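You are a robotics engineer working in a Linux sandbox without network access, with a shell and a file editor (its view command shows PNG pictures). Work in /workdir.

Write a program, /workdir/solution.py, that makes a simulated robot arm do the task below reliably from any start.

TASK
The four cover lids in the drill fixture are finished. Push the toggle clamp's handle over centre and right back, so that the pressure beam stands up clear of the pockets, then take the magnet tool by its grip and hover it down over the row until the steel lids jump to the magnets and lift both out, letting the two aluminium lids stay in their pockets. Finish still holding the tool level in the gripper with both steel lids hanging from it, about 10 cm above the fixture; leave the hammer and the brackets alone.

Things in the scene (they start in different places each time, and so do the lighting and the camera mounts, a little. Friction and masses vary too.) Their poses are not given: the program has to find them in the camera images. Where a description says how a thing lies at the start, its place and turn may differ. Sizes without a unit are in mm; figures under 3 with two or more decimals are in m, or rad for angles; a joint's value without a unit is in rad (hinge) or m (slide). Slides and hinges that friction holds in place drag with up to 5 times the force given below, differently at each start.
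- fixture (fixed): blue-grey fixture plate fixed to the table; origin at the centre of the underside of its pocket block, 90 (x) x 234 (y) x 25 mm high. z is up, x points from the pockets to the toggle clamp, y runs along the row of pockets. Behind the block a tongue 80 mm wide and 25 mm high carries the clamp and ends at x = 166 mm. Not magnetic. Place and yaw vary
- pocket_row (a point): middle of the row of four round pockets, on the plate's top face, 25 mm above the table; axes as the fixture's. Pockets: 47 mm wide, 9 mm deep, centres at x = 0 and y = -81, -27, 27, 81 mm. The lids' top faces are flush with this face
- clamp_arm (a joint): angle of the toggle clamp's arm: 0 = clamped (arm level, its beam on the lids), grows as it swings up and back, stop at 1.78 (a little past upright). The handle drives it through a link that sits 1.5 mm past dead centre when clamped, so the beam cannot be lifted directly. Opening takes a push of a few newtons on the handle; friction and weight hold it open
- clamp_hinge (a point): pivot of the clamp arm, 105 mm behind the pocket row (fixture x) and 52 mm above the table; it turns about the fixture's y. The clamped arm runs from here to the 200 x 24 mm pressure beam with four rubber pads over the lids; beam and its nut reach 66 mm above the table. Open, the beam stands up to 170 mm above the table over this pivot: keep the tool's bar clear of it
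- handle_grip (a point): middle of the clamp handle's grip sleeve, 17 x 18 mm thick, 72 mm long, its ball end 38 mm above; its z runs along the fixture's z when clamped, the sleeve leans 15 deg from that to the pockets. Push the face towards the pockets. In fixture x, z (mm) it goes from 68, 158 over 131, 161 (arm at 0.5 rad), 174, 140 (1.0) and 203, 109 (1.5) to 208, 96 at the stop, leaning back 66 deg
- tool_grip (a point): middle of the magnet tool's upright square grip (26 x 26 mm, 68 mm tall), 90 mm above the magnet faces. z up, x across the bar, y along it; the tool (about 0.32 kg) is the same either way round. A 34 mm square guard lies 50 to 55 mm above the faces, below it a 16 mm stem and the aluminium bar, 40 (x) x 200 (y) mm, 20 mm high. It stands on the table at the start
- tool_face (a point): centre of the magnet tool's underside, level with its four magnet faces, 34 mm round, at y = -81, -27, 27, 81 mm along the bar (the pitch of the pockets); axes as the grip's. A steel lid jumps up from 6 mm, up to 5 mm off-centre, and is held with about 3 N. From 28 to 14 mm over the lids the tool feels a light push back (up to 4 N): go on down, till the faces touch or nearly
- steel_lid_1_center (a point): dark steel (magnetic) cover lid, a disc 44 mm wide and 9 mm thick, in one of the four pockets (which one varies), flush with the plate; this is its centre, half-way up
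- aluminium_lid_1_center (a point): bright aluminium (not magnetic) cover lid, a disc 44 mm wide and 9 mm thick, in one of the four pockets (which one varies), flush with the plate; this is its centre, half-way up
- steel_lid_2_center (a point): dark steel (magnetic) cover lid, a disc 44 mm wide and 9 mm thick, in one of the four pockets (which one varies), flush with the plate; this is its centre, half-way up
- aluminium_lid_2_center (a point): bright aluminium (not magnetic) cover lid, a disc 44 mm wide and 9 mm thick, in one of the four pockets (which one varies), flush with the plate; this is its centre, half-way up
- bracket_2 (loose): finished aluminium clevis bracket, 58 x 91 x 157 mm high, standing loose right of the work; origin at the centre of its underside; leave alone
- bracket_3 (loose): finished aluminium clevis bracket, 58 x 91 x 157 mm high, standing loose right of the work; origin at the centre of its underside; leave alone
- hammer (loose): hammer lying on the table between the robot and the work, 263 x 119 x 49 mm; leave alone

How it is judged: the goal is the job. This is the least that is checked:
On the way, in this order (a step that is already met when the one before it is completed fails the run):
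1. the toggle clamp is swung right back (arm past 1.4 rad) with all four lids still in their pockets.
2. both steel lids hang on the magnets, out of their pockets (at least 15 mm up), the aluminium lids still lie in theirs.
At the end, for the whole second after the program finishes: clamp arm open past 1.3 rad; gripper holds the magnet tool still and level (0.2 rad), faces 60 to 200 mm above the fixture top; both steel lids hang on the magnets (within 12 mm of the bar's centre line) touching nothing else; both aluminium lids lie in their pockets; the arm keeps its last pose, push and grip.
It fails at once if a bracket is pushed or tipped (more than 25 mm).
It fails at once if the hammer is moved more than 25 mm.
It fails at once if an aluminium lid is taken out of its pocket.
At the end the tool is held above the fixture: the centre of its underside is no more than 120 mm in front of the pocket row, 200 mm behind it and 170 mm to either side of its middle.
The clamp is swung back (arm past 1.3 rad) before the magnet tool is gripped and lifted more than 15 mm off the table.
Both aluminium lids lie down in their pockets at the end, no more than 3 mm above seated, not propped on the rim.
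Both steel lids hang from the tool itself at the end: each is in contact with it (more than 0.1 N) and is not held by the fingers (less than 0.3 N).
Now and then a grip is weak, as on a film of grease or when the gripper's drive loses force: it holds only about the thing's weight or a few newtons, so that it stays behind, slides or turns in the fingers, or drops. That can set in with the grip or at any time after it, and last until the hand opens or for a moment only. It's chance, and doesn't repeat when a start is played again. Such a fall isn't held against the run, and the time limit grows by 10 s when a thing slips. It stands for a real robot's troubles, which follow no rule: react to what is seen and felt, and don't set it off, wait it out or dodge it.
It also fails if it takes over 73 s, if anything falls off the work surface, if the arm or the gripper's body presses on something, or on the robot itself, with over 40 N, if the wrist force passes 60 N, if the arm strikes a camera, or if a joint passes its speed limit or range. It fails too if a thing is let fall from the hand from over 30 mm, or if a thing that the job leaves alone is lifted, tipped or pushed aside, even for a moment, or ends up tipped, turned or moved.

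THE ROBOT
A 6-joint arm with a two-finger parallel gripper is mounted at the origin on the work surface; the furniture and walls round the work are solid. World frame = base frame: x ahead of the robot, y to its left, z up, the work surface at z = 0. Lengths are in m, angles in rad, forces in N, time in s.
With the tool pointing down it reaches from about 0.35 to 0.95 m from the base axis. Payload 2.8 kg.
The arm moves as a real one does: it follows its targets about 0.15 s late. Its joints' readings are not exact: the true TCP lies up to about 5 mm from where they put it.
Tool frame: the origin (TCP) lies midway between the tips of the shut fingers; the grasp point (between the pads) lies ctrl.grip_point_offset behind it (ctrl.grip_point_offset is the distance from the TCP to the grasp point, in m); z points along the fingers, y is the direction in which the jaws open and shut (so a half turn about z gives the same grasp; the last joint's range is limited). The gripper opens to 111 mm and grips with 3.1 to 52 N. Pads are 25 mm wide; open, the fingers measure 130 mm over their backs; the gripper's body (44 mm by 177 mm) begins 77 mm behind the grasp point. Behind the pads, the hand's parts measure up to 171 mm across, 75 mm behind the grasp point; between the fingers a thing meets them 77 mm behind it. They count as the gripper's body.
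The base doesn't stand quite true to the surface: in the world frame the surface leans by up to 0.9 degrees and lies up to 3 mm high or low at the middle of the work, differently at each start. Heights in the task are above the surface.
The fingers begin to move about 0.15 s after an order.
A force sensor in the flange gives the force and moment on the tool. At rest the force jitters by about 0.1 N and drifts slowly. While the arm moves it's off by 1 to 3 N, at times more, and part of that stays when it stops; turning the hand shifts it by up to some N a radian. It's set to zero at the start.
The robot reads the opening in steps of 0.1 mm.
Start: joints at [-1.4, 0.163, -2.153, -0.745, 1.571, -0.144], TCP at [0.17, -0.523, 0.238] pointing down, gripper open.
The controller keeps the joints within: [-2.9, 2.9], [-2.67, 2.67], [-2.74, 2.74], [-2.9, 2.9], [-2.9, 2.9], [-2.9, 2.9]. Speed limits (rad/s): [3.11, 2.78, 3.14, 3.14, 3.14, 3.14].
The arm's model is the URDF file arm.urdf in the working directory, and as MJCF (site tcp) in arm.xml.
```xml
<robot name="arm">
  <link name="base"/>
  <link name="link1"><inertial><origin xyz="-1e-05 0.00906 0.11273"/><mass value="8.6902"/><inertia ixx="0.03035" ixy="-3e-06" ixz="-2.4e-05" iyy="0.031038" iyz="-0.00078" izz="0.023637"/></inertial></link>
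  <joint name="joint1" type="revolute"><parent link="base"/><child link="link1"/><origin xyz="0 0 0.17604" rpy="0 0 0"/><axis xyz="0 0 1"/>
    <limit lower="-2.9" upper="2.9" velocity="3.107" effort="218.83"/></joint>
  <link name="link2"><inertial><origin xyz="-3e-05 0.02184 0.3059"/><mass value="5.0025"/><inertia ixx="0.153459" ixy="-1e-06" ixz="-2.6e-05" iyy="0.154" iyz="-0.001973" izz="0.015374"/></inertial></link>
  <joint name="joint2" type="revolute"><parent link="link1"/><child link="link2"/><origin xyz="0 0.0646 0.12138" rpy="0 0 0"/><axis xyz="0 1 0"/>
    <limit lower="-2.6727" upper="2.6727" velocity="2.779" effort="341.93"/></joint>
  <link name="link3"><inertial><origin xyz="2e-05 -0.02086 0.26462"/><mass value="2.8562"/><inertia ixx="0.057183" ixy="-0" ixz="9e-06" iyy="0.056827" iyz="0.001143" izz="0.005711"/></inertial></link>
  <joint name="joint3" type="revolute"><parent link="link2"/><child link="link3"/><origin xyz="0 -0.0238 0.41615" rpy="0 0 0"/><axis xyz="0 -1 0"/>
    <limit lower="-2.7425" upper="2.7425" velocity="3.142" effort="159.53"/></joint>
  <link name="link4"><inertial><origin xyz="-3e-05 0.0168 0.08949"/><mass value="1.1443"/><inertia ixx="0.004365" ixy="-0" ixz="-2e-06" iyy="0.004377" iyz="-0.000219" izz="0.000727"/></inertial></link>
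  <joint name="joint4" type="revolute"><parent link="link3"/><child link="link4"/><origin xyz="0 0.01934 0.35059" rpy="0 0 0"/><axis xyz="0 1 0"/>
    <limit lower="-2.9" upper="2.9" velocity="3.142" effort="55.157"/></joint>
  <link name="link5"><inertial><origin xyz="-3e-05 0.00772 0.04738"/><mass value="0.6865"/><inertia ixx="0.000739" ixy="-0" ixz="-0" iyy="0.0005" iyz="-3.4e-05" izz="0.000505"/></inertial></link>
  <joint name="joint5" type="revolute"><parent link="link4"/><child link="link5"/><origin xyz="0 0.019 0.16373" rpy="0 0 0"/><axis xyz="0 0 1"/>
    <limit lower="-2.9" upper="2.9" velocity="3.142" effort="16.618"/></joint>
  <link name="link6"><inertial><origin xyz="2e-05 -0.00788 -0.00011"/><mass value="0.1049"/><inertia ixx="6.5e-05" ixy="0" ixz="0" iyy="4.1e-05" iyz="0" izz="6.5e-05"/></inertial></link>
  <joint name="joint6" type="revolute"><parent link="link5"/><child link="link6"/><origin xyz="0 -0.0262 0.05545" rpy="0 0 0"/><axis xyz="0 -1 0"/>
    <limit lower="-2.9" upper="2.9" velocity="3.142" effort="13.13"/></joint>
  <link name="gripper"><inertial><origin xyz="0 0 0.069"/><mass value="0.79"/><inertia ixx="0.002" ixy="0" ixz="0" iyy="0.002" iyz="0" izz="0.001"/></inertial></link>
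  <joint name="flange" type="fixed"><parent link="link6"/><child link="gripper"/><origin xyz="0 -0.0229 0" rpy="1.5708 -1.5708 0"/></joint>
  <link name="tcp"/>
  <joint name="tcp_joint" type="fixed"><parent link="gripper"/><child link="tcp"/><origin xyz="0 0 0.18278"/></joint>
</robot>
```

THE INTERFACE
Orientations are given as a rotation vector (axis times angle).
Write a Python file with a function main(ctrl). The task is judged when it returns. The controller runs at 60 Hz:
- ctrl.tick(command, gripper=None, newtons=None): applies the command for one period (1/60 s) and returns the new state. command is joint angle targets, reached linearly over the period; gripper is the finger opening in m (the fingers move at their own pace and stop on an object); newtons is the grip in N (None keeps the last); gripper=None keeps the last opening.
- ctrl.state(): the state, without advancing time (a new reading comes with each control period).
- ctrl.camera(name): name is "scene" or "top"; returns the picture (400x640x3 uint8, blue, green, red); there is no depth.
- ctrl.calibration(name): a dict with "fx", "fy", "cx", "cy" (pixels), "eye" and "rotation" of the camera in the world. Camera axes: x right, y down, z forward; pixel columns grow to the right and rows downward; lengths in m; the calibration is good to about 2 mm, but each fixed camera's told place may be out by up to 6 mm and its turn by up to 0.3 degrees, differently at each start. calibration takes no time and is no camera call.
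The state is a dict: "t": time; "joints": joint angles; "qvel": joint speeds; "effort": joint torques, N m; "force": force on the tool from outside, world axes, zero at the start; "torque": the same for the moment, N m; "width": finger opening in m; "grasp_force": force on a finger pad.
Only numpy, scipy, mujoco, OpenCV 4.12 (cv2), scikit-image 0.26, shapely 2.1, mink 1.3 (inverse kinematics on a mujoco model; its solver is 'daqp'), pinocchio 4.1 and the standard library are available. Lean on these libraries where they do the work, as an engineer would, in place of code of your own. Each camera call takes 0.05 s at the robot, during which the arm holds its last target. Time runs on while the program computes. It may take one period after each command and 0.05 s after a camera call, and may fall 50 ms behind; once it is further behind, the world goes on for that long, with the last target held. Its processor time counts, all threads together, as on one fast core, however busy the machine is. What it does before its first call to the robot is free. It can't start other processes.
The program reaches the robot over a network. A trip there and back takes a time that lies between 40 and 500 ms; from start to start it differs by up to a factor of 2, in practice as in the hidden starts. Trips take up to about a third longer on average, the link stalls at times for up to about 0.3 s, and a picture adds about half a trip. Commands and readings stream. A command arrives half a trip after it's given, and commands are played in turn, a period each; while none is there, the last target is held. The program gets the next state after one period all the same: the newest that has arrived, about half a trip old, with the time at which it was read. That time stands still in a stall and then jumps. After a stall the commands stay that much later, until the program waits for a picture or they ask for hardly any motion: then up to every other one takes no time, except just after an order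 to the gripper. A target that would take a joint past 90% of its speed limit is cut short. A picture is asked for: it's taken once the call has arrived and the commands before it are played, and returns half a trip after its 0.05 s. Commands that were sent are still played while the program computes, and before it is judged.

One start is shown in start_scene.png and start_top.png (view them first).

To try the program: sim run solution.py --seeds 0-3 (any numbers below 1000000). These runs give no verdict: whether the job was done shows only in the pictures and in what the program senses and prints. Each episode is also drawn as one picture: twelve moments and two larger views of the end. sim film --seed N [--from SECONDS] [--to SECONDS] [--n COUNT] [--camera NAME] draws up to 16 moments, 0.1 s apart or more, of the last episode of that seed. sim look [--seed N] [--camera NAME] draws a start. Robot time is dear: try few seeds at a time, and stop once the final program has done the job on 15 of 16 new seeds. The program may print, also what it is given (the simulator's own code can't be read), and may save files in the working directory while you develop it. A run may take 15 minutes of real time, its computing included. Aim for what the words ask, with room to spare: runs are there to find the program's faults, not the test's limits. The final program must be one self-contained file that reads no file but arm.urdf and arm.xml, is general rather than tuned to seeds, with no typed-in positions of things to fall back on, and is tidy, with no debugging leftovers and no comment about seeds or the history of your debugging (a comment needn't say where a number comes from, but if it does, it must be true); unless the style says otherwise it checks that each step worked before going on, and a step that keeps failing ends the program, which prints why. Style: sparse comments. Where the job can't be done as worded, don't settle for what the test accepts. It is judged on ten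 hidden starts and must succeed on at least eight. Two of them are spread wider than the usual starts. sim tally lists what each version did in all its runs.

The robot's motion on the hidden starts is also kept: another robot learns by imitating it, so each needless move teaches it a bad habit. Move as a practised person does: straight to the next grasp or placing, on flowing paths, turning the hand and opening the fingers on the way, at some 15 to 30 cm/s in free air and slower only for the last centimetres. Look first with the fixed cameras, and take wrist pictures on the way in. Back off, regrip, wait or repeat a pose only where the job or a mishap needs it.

View /workdir/start_scene.png

View /workdir/start_top.png

```bash
cd /workdir; ls -la; cat arm.xml; sim --help; nproc
```

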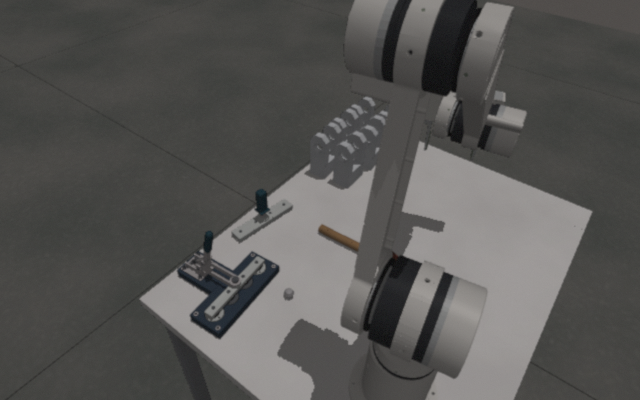

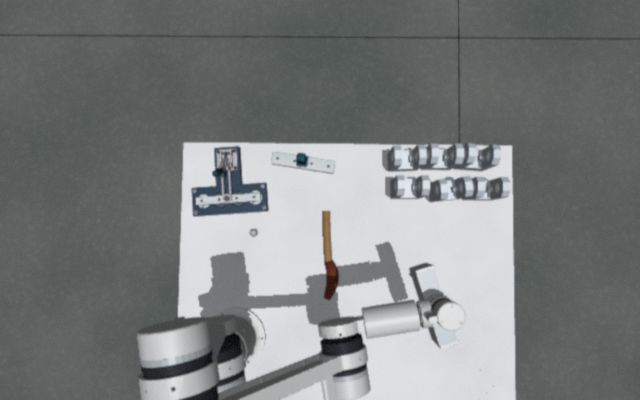

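```text
total 672
drwxr-xr-x  3 agent agent   4096 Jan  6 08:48 .
drwxr-xr-x 23 root  root    4096 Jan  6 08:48 ..
-rw-r--r--  1 agent agent   3052 Jan  1  1970 arm.urdf
-rw-r--r--  1 agent agent   2086 Jan  1  1970 arm.xml
drwxr-xr-x  2 agent agent   4096 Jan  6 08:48 pics
-rw-r--r--  1 agent agent 308589 Jan  1  1970 start_scene.png
-rw-r--r--  1 agent agent 352855 Jan  1  1970 start_top.png
<mujoco model="arm">
  <compiler angle="radian" eulerseq="XYZ"/>
  <worldbody>
    <body name="link1" pos="0 0 0.17604" euler="0 0 0">
      <joint name="joint1" axis="0 0 1" range="-2.9 2.9" armature="6.95"/>
      <inertial pos="-1e-05 0.00906 0.11273" mass="8.6902" fullinertia="0.03035 0.031038 0.023637 -3e-06 -2.4e-05 -0.00078"/>
      <body name="link2" pos="0 0.0646 0.12138" euler="0 0 0">
        <joint name="joint2" axis="0 1 0" range="-2.6727 2.6727" armature="19"/>
        <inertial pos="-3e-05 0.02184 0.3059" mass="5.0025" fullinertia="0.153459 0.154 0.015374 -1e-06 -2.6e-05 -0.001973"/>
        <body name="link3" pos="0 -0.0238 0.41615" euler="0 0 0">
          <joint name="joint3" axis="0 -1 0" range="-2.7425 2.7425" armature="2.46"/>
          <inertial pos="2e-05 -0.02086 0.26462" mass="2.8562" fullinertia="0.057183 0.056827 0.005711 -0 9e-06 0.001143"/>
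          <body name="link4" pos="0 0.01934 0.35059" euler="0 0 0">
            <joint name="joint4" axis="0 1 0" range="-2.9 2.9" armature="0.411"/>
            <inertial pos="-3e-05 0.0168 0.08949" mass="1.1443" fullinertia="0.004365 0.004377 0.000727 -0 -2e-06 -0.000219"/>
            <body name="link5" pos="0 0.019 0.16373" euler="0 0 0">
              <joint name="joint5" axis="0 0 1" range="-2.9 2.9" armature="0.114"/>
              <inertial pos="-3e-05 0.00772 0.04738" mass="0.6865" fullinertia="0.000739 0.0005 0.000505 -0 -0 -3.4e-05"/>
              <body name="link6" pos="0 -0.0262 0.05545" euler="0 0 0">
                <joint name="joint6" axis="0 -1 0" range="-2.9 2.9" armature="0.0932"/>
                <inertial pos="2e-05 -0.00788 -0.00011" mass="0.1049" fullinertia="6.5e-05 4.1e-05 6.5e-05 0 0 0"/>
                <body name="gripper" pos="0 -0.0229 0" euler="1.5708 -1.5708 0">
                  <inertial pos="0 0 0.069" mass="0.79" diaginertia="0.002 0.002 0.001"/>
                  <site name="tcp" pos="0 0 0.18278"/>
                </body>
              </body>
            </body>
          </body>
        </body>
      </body>
    </body>
  </worldbody>
</mujoco>usage: sim [-h] {run,look,film,tally} ...

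positional arguments:
  {run,look,film,tally}

options:
  -h, --help            show this help message and exit
4
```

```bash
cd /workdir; sim run -h; sim look -h; sim film -h; mkdir -p data; cat > grab.py <<'E'
import numpy as np, cv2, pickle, glob, os
def main(ctrl):
    d={}
    for n in ("scene","top"):
        d[n]=[ctrl.camera(n) for _ in range(2)]; d[n+"_cal"]=ctrl.calibration(n); print(n,d[n+"_cal"])
    print(ctrl.state(), ctrl.grip_point_offset, [a for a in dir(ctrl) if not a.startswith('_')])
    import time
    pickle.dump(d,open("data/g_%d.pkl"%time.time_ns(),"wb"))
E
sim run grab.py --seeds 0-3; ls data pics
```

```text
usage: sim run [-h] [--seeds SEEDS] [--film] program

positional arguments:
  program

options:
  -h, --help     show this help message and exit
  --seeds SEEDS
  --film
usage: sim look [-h] [--seed SEED] [--camera CAMERA]

options:
  -h, --help       show this help message and exit
  --seed SEED
  --camera CAMERA
usage: sim film [-h] [--seed SEED] [--from START] [--to STOP] [--n N]
                [--camera CAMERA]

options:
  -h, --help       show this help message and exit
  --seed SEED
  --from START
  --to STOP
  --n N
  --camera CAMERA
seed 0: ran (1.93 s)
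  peaks (forces smoothed over 0.04 s; joint_speed as a share of its limit): {'wrist_N': 0.02, 'joint_speed': 0.0}
  printed:
    scene {'fx': 439.13344150963803, 'fy': 439.13344150963803, 'cx': 313.85073845867134, 'cy': 199.1855107225695, 'eye': array([-0.08607926,  0.41070013,  0.92287281]), 'rotation': array([-0.73810889,  2.58221786, -1.09587468])}
    top {'fx': 454.79402806723795, 'fy': 454.79402806723795, 'cx': 321.5842541042088, 'cy': 201.19204047506926, 'eye': array([ 0.33522384, -0.27411065,  1.43046271]), 'rotation': array([-2.18834412,  2.18294972, -0.06229934])}
    {'t': 0.6, 'joints': array([-1.40039931,  0.16307515, -2.15383858, -0.74449621,  1.57079537,
           -0.14439647]), 'qvel': array([-7.44919210e-04, -5.31250345e-04, -4.44451863e-05, -1.18816465e-03,
            4.26764336e-04, -2.78877907e-04]), 'effort': array([-7.74304016e-02, -3.36451781e+01,  1.67646119e+01, -4.37102431e+00,
            1.43490922e-02, -3.98054414e-03]), 'force': array([-0.01245106, -0.19812872,  0.07269597]), 'torque': array([ 0.00812932, -0.00768156, -0.00272981]), 'grasp_force': 0.0, 'width': 0.11092199999999999} 0.0115 ['Unreachable', 'calibration', 'camera', 'grip_point_offset', 'state', 'tick']
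seed 1: ran (2.03 s)
  peaks (forces smoothed over 0.04 s; joint_speed as a share of its limit): {'wrist_N': 0.02, 'joint_speed': 0.0}
  printed:
    scene {'fx': 439.13344150963803, 'fy': 439.13344150963803, 'cx': 313.85073845867134, 'cy': 199.1855107225695, 'eye': array([-0.05872619,  0.43752033,  0.92208892]), 'rotation': array([-0.82083144,  2.56300615, -1.10068935])}
    top {'fx': 454.79402806723795, 'fy': 454.79402806723795, 'cx': 321.5842541042088, 'cy': 201.19204047506926, 'eye': array([ 0.35230905, -0.27168938,  1.42385731]), 'rotation': array([-2.19002361,  2.23233406, -0.03790101])}
    {'t': 0.6833, 'joints': array([-1.40040789,  0.16308615, -2.15383462, -0.74448404,  1.57079633,
           -0.14439506]), 'qvel': array([ 6.88793263e-05,  9.19520128e-04,  6.08000075e-04,  2.29830831e-04,
           -1.42889019e-06,  1.67736162e-03]), 'effort': array([ 2.77954108e-01, -2.27511449e+01,  1.66742778e+01, -4.35482094e+00,
            1.49109603e-03, -4.21453204e-04]), 'force': array([ 0.30147177,  0.31649399, -0.10771662]), 'torque': array([ 0.00395695, -0.01402658, -0.01204708]), 'grasp_force': 0.0, 'width': 0.11092199999999999} 0.0115 ['Unreachable', 'calibration', 'camera', 'grip_point_offset', 'state', 'tick']
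seed 2: ran (1.87 s)
  peaks (forces smoothed over 0.04 s; joint_speed as a share of its limit): {'wrist_N': 0.02, 'joint_speed': 0.0}
  printed:
    scene {'fx': 439.13344150963803, 'fy': 439.13344150963803, 'cx': 313.85073845867134, 'cy': 199.1855107225695, 'eye': array([-0.09342802,  0.4084491 ,  0.92815889]), 'rotation': array([-0.79867657,  2.56657418, -1.09058236])}
    top {'fx': 454.79402806723795, 'fy': 454.79402806723795, 'cx': 321.5842541042088, 'cy': 201.19204047506926, 'eye': array([ 0.31706905, -0.29549089,  1.45114229]), 'rotation': array([-2.14913631,  2.21433859, -0.0544    ])}
    {'t': 0.5333, 'joints': array([-1.40039965,  0.16307689, -2.15383433, -0.74448808,  1.5708019 ,
           -0.14438956]), 'qvel': array([ 1.65424495e-04,  5.60868833e-04, -8.26494868e-06,  1.32275997e-04,
           -2.53743489e-04, -2.53316128e-04]), 'effort': array([-1.70974967e-01, -2.25484859e+01,  1.67648997e+01, -4.38153894e+00,
           -1.05275086e-02, -9.87013797e-04]), 'force': array([ 0.16010272, -0.02589384,  0.11669466]), 'torque': array([-0.00377019,  0.0157603 , -0.00173548]), 'grasp_force': 0.0, 'width': 0.11092199999999999} 0.0115 ['Unreachable', 'calibration', 'camera', 'grip_point_offset', 'state', 'tick']
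seed 3: ran (2.01 s)
  peaks (forces smoothed over 0.04 s; joint_speed as a share of its limit): {'wrist_N': 0.02, 'joint_speed': 0.0}
  printed:
    scene {'fx': 439.13344150963803, 'fy': 439.13344150963803, 'cx': 313.85073845867134, 'cy': 199.1855107225695, 'eye': array([-0.09518104,  0.42576846,  0.92041135]), 'rotation': array([-0.82399392,  2.54794812, -1.10831249])}
    top {'fx': 454.79402806723795, 'fy': 454.79402806723795, 'cx': 321.5842541042088, 'cy': 201.19204047506926, 'eye': array([ 0.31463037, -0.28705072,  1.44334924]), 'rotation': array([-2.17243717,  2.20014617, -0.06015603])}
    {'t': 0.6667, 'joints': array([-1.40038916,  0.16309008, -2.1538299 , -0.74448539,  1.57080629,
           -0.14439999]), 'qvel': array([ 0.00018523, -0.00110088, -0.00141067, -0.00046252,  0.00189727,
            0.00054683]), 'effort': array([-3.69188572e-01, -2.27632866e+01,  2.53244796e+01, -4.36151935e+00,
           -1.26873515e-03,  1.97239102e-02]), 'force': array([0.14399145, 0.21171265, 0.15297475]), 'torque': array([ 0.00545304,  0.00482517, -0.0131249 ]), 'grasp_force': 0.0, 'width': 0.11092199999999999} 0.0115 ['Unreachable', 'calibration', 'camera', 'grip_point_offset', 'state', 'tick']
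4 run
data:
g_1799225414933167576.pkl
g_1799225415005314028.pkl
g_1799225415059473967.pkl
g_1799225415270105487.pkl

pics:
```

```bash
cd /workdir; sim run grab.py --seeds 4-11 >/dev/null; cat > view.py <<'E'
import pickle,glob,cv2,numpy as np
from scipy.spatial.transform import Rotation as R
fs=sorted(glob.glob('data/g_*.pkl'))
D=[pickle.load(open(f,'rb')) for f in fs]
for i,d in enumerate(D): print(i,d['scene_cal']['eye'],d['top_cal']['eye'], np.std(d['top'][0].astype(float)-d['top'][1]))
cv2.imwrite('m_top.png',np.vstack([np.hstack([d['top'][0][100:340,130:560] for d in D[i:i+4]]) for i in (0,4,8)]))
cv2.imwrite('m_scene.png',np.vstack([np.hstack([d['scene'][0][80:400,80:510] for d in D[i:i+4]]) for i in (0,4,8)]))
E
python view.py; sim look --seed 0; ls pics
```

View /workdir/m_top.png

View /workdir/m_scene.png

```text
0 [-0.09342802  0.4084491   0.92815889] [ 0.31706905 -0.29549089  1.45114229] 2.3556424112664933
1 [-0.08607926  0.41070013  0.92287281] [ 0.33522384 -0.27411065  1.43046271] 2.3912009778126806
2 [-0.09518104  0.42576846  0.92041135] [ 0.31463037 -0.28705072  1.44334924] 2.3989046969469445
3 [-0.05872619  0.43752033  0.92208892] [ 0.35230905 -0.27168938  1.42385731] 2.432908199123833
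4 [-0.06663832  0.44305846  0.94388488] [ 0.34934071 -0.27089116  1.42332461] 2.318161609742968
5 [-0.05848795  0.44378862  0.94895409] [ 0.33454665 -0.29698018  1.45393932] 2.5099458992756363
6 [-0.10667694  0.41390793  0.91754987] [ 0.32596443 -0.28123484  1.4208539 ] 2.53828281744762
7 [-0.0791619   0.43418604  0.92408499] [ 0.31164331 -0.29314899  1.4489084 ] 2.3634504774548253
8 [-0.09630624  0.43900877  0.93592912] [ 0.31763571 -0.26621508  1.44188333] 2.292939129436955
9 [-0.09011854  0.43430757  0.92389147] [ 0.33868425 -0.28646642  1.45586362] 2.252711714216347
10 [-0.10443748  0.44669411  0.92593897] [ 0.30387138 -0.26896316  1.41779381] 2.451286339796029
11 [-0.08056019  0.4554561   0.91513917] [ 0.32343286 -0.27150502  1.44719844] 2.4331468378081227
picture: /workdir/pics/look_1.png
look_1.png
```

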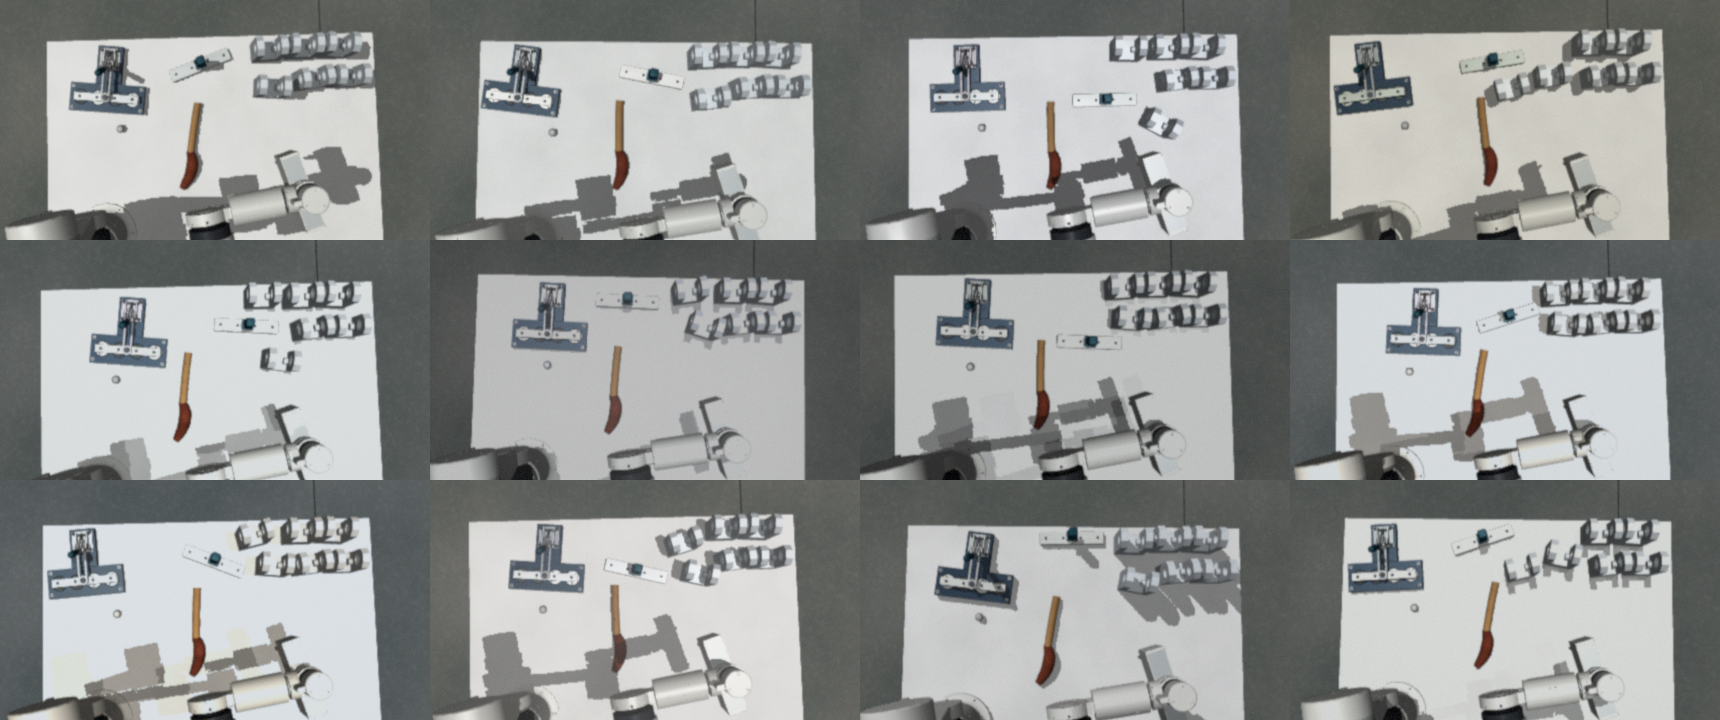

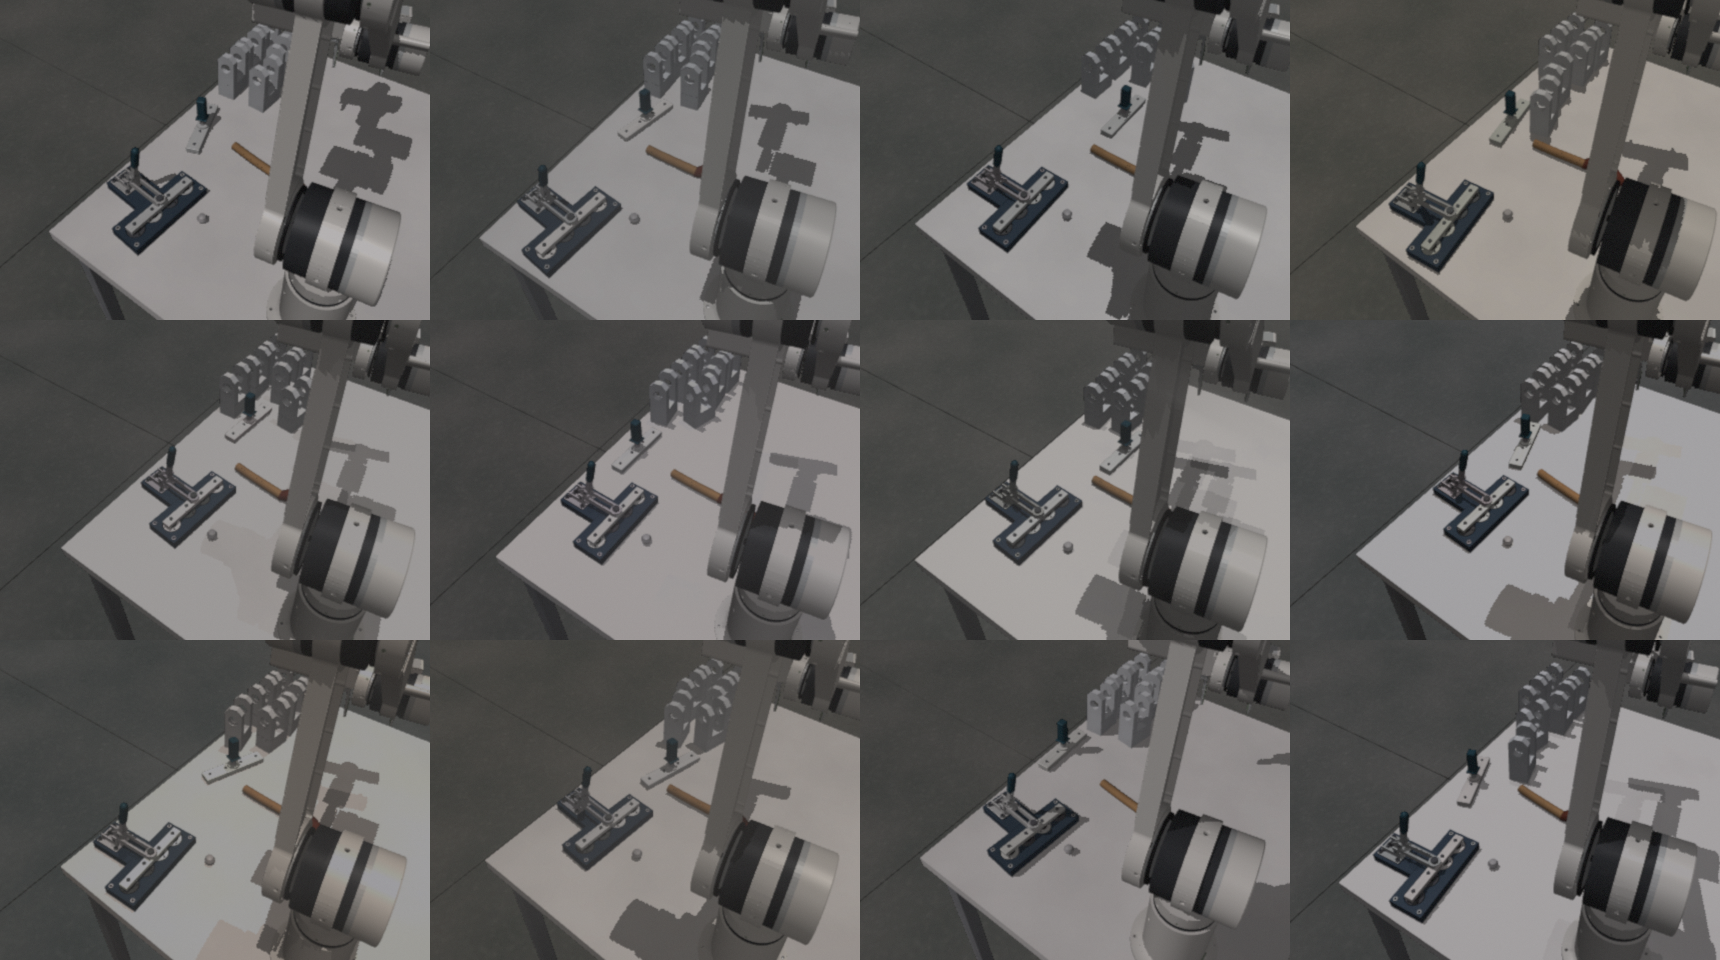

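```bash
cd /workdir; cat > util.py <<'E'
import pickle,glob,cv2,numpy as np
from scipy.spatial.transform import Rotation as R
D=[pickle.load(open(f,'rb')) for f in sorted(glob.glob('data/g_*.pkl'))]
def proj(c,P):
    q=(P-c['eye'])@R.from_rotvec(c['rotation']).as_matrix()
    return np.stack([c['fx']*q[...,0]/q[...,2]+c['cx'],c['fy']*q[...,1]/q[...,2]+c['cy']],-1)
def rect(img,c,z,x0,x1,y0,y1,res):
    X,Y=np.meshgrid(np.arange(x1,x0,-res),np.arange(y1,y0,-res),indexing='ij')
    u=proj(c,np.stack([X,Y,0*X+z],-1)).astype(np.float32)
    return cv2.remap(img,u[...,0],u[...,1],cv2.INTER_CUBIC)
def avg(d,n): return np.mean(d[n],0).astype(np.float32)
E
cat > v2.py <<'E'
from util import *
rows=[]
for i in (1,4):
    d=D[i]
    rows.append(np.hstack([rect(avg(d,n)*g,d[n+'_cal'],.025,.33,.7,-.4,.3,.0008) for n,g in(('top',1),('scene',1.5))]))
cv2.imwrite('a.png',np.vstack(rows))
d=D[4]
cv2.imwrite('b.png',np.hstack([cv2.resize(avg(d,'scene')[170:320,200:370]*1.6,None,fx=6,fy=6,interpolation=cv2.INTER_CUBIC),cv2.resize(avg(d,'top')[130:280,210:350],None,fx=6,fy=6,interpolation=cv2.INTER_CUBIC)]))
E
python v2.py
```

View /workdir/a.png

View /workdir/b.png

View /workdir/pics/look_1.png

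```text
[ WARN:0@0.294] global loadsave.cpp:1063 imwrite_ Unsupported depth image for selected encoder is fallbacked to CV_8U.
```

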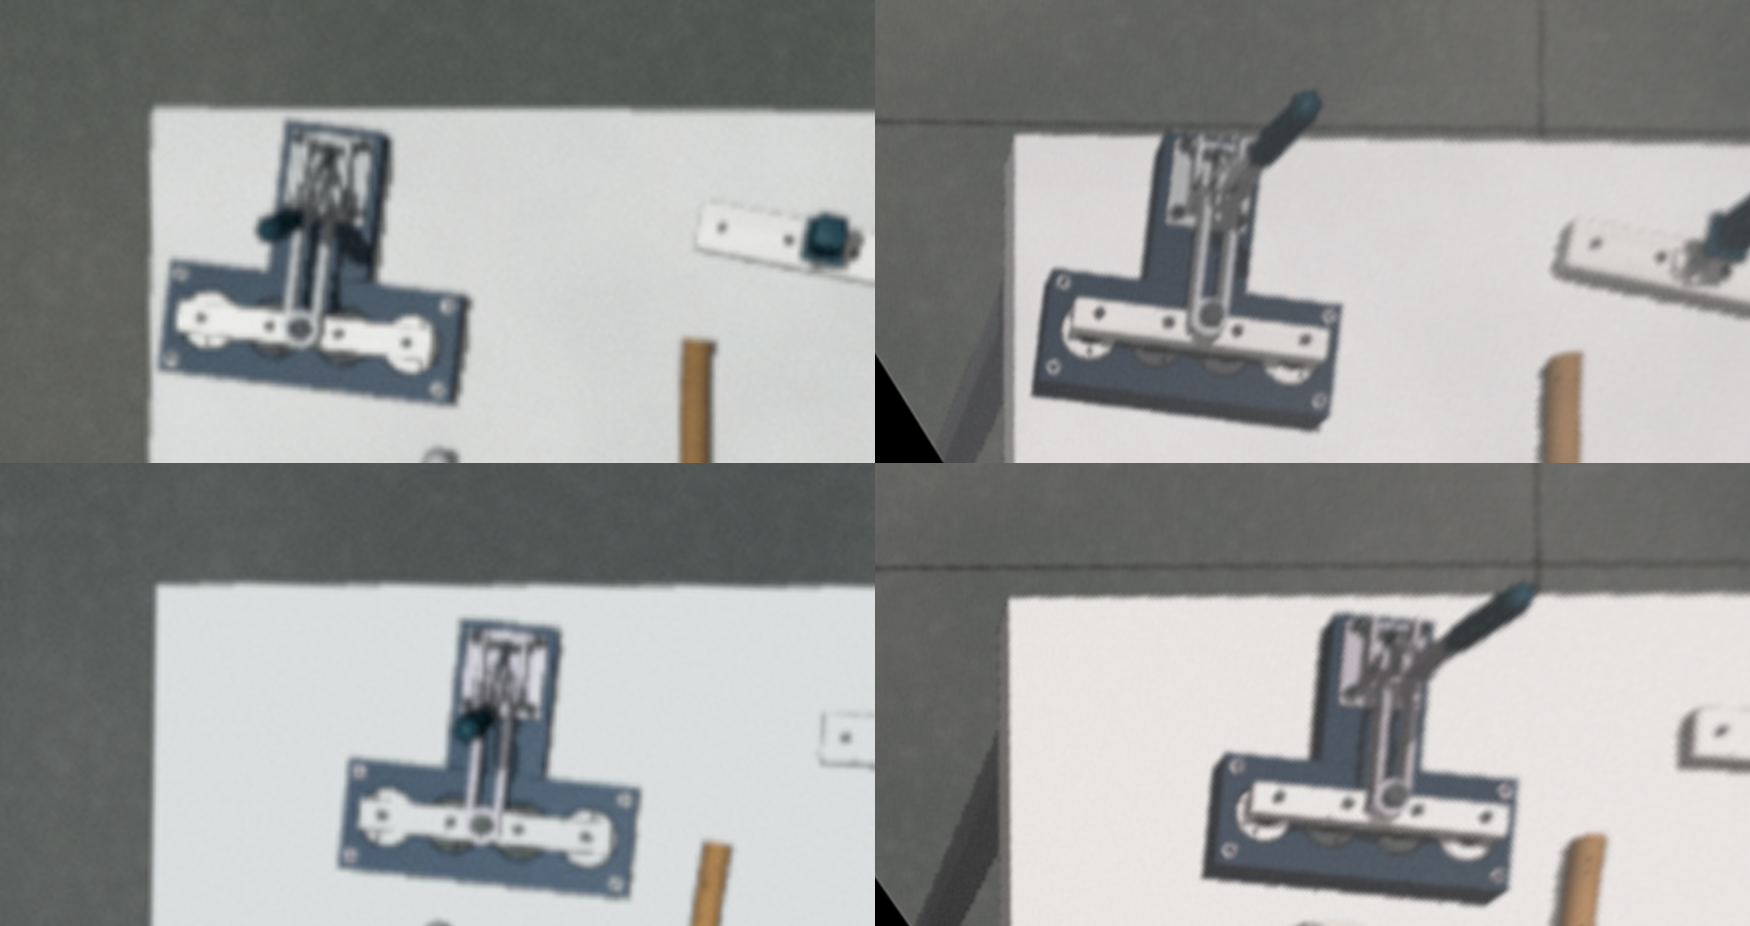

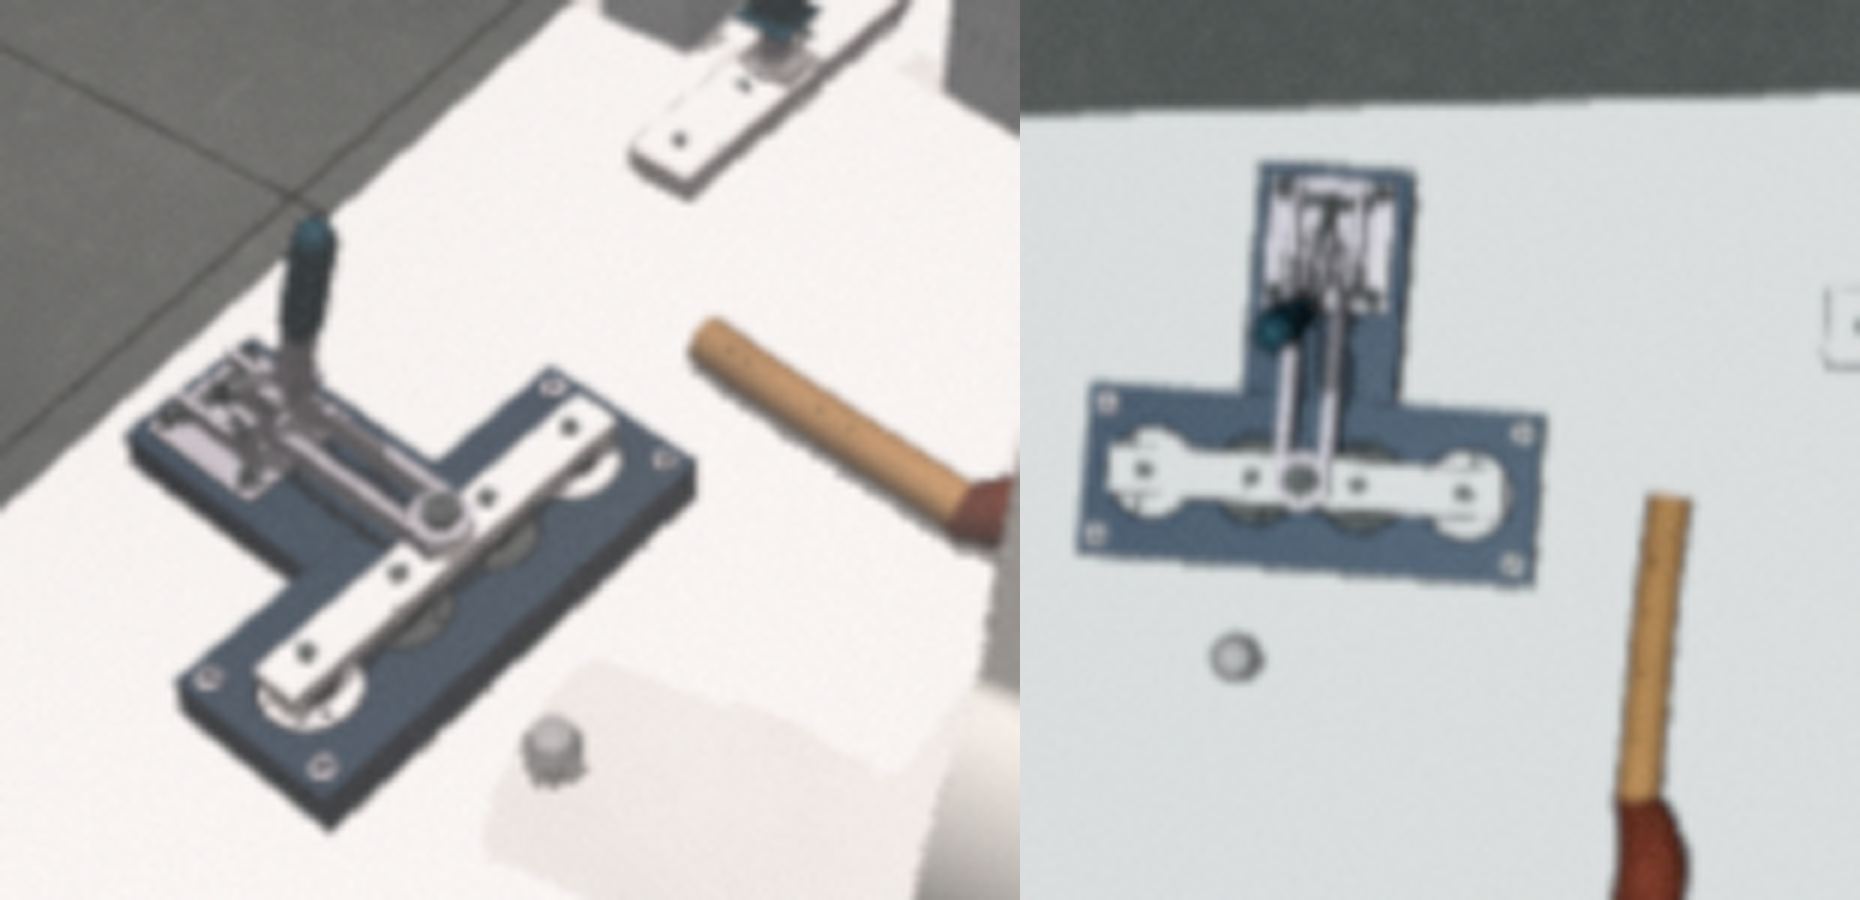

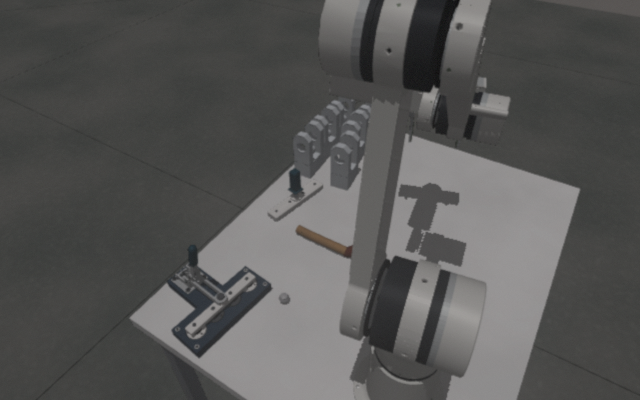

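```bash
cd /workdir; cat > v3.py <<'E'
from util import *
for i in (0,3,5,8,9,10):
    d=D[i]
    t=avg(d,'top'); s=avg(d,'scene')
def ch(im):
    im=cv2.GaussianBlur(im,(0,0),.8)+4
    b,g,r=cv2.split(im)
    return np.dstack([np.clip((b-r)/(b+r)*600+60,0,255),np.clip((g-r)/(g+r)*600+60,0,255),np.clip((b-g)/(g+b)*900+60,0,255)])
rows=[]
for i in (3,5,8,9):
    d=D[i]
    t=ch(avg(d,'top')[120:250,150:450]); s=ch(avg(d,'scene')[140:370,130:380])
    t=cv2.copyMakeBorder(t,0,100,0,0,0)
    rows.append(np.hstack([t[...,0],t[...,1],s[...,0],s[...,1],s[...,2]]))
cv2.imwrite('a.png',cv2.resize(np.vstack(rows),None,fx=1.3,fy=1.3))
rows=[]
for i in (0,3,5,7,9,10):
    d=D[i]
    rows.append(np.hstack([rect(avg(d,n)*g,d[n+'_cal'],.02,.42,.66,-.5,0,.0007) for n,g in(('top',1),('scene',1.5))]))
cv2.imwrite('b.png',np.vstack(rows))
E
python v3.py
```

View /workdir/a.png

View /workdir/b.png

```text
[ WARN:0@0.242] global loadsave.cpp:1063 imwrite_ Unsupported depth image for selected encoder is fallbacked to CV_8U.
```

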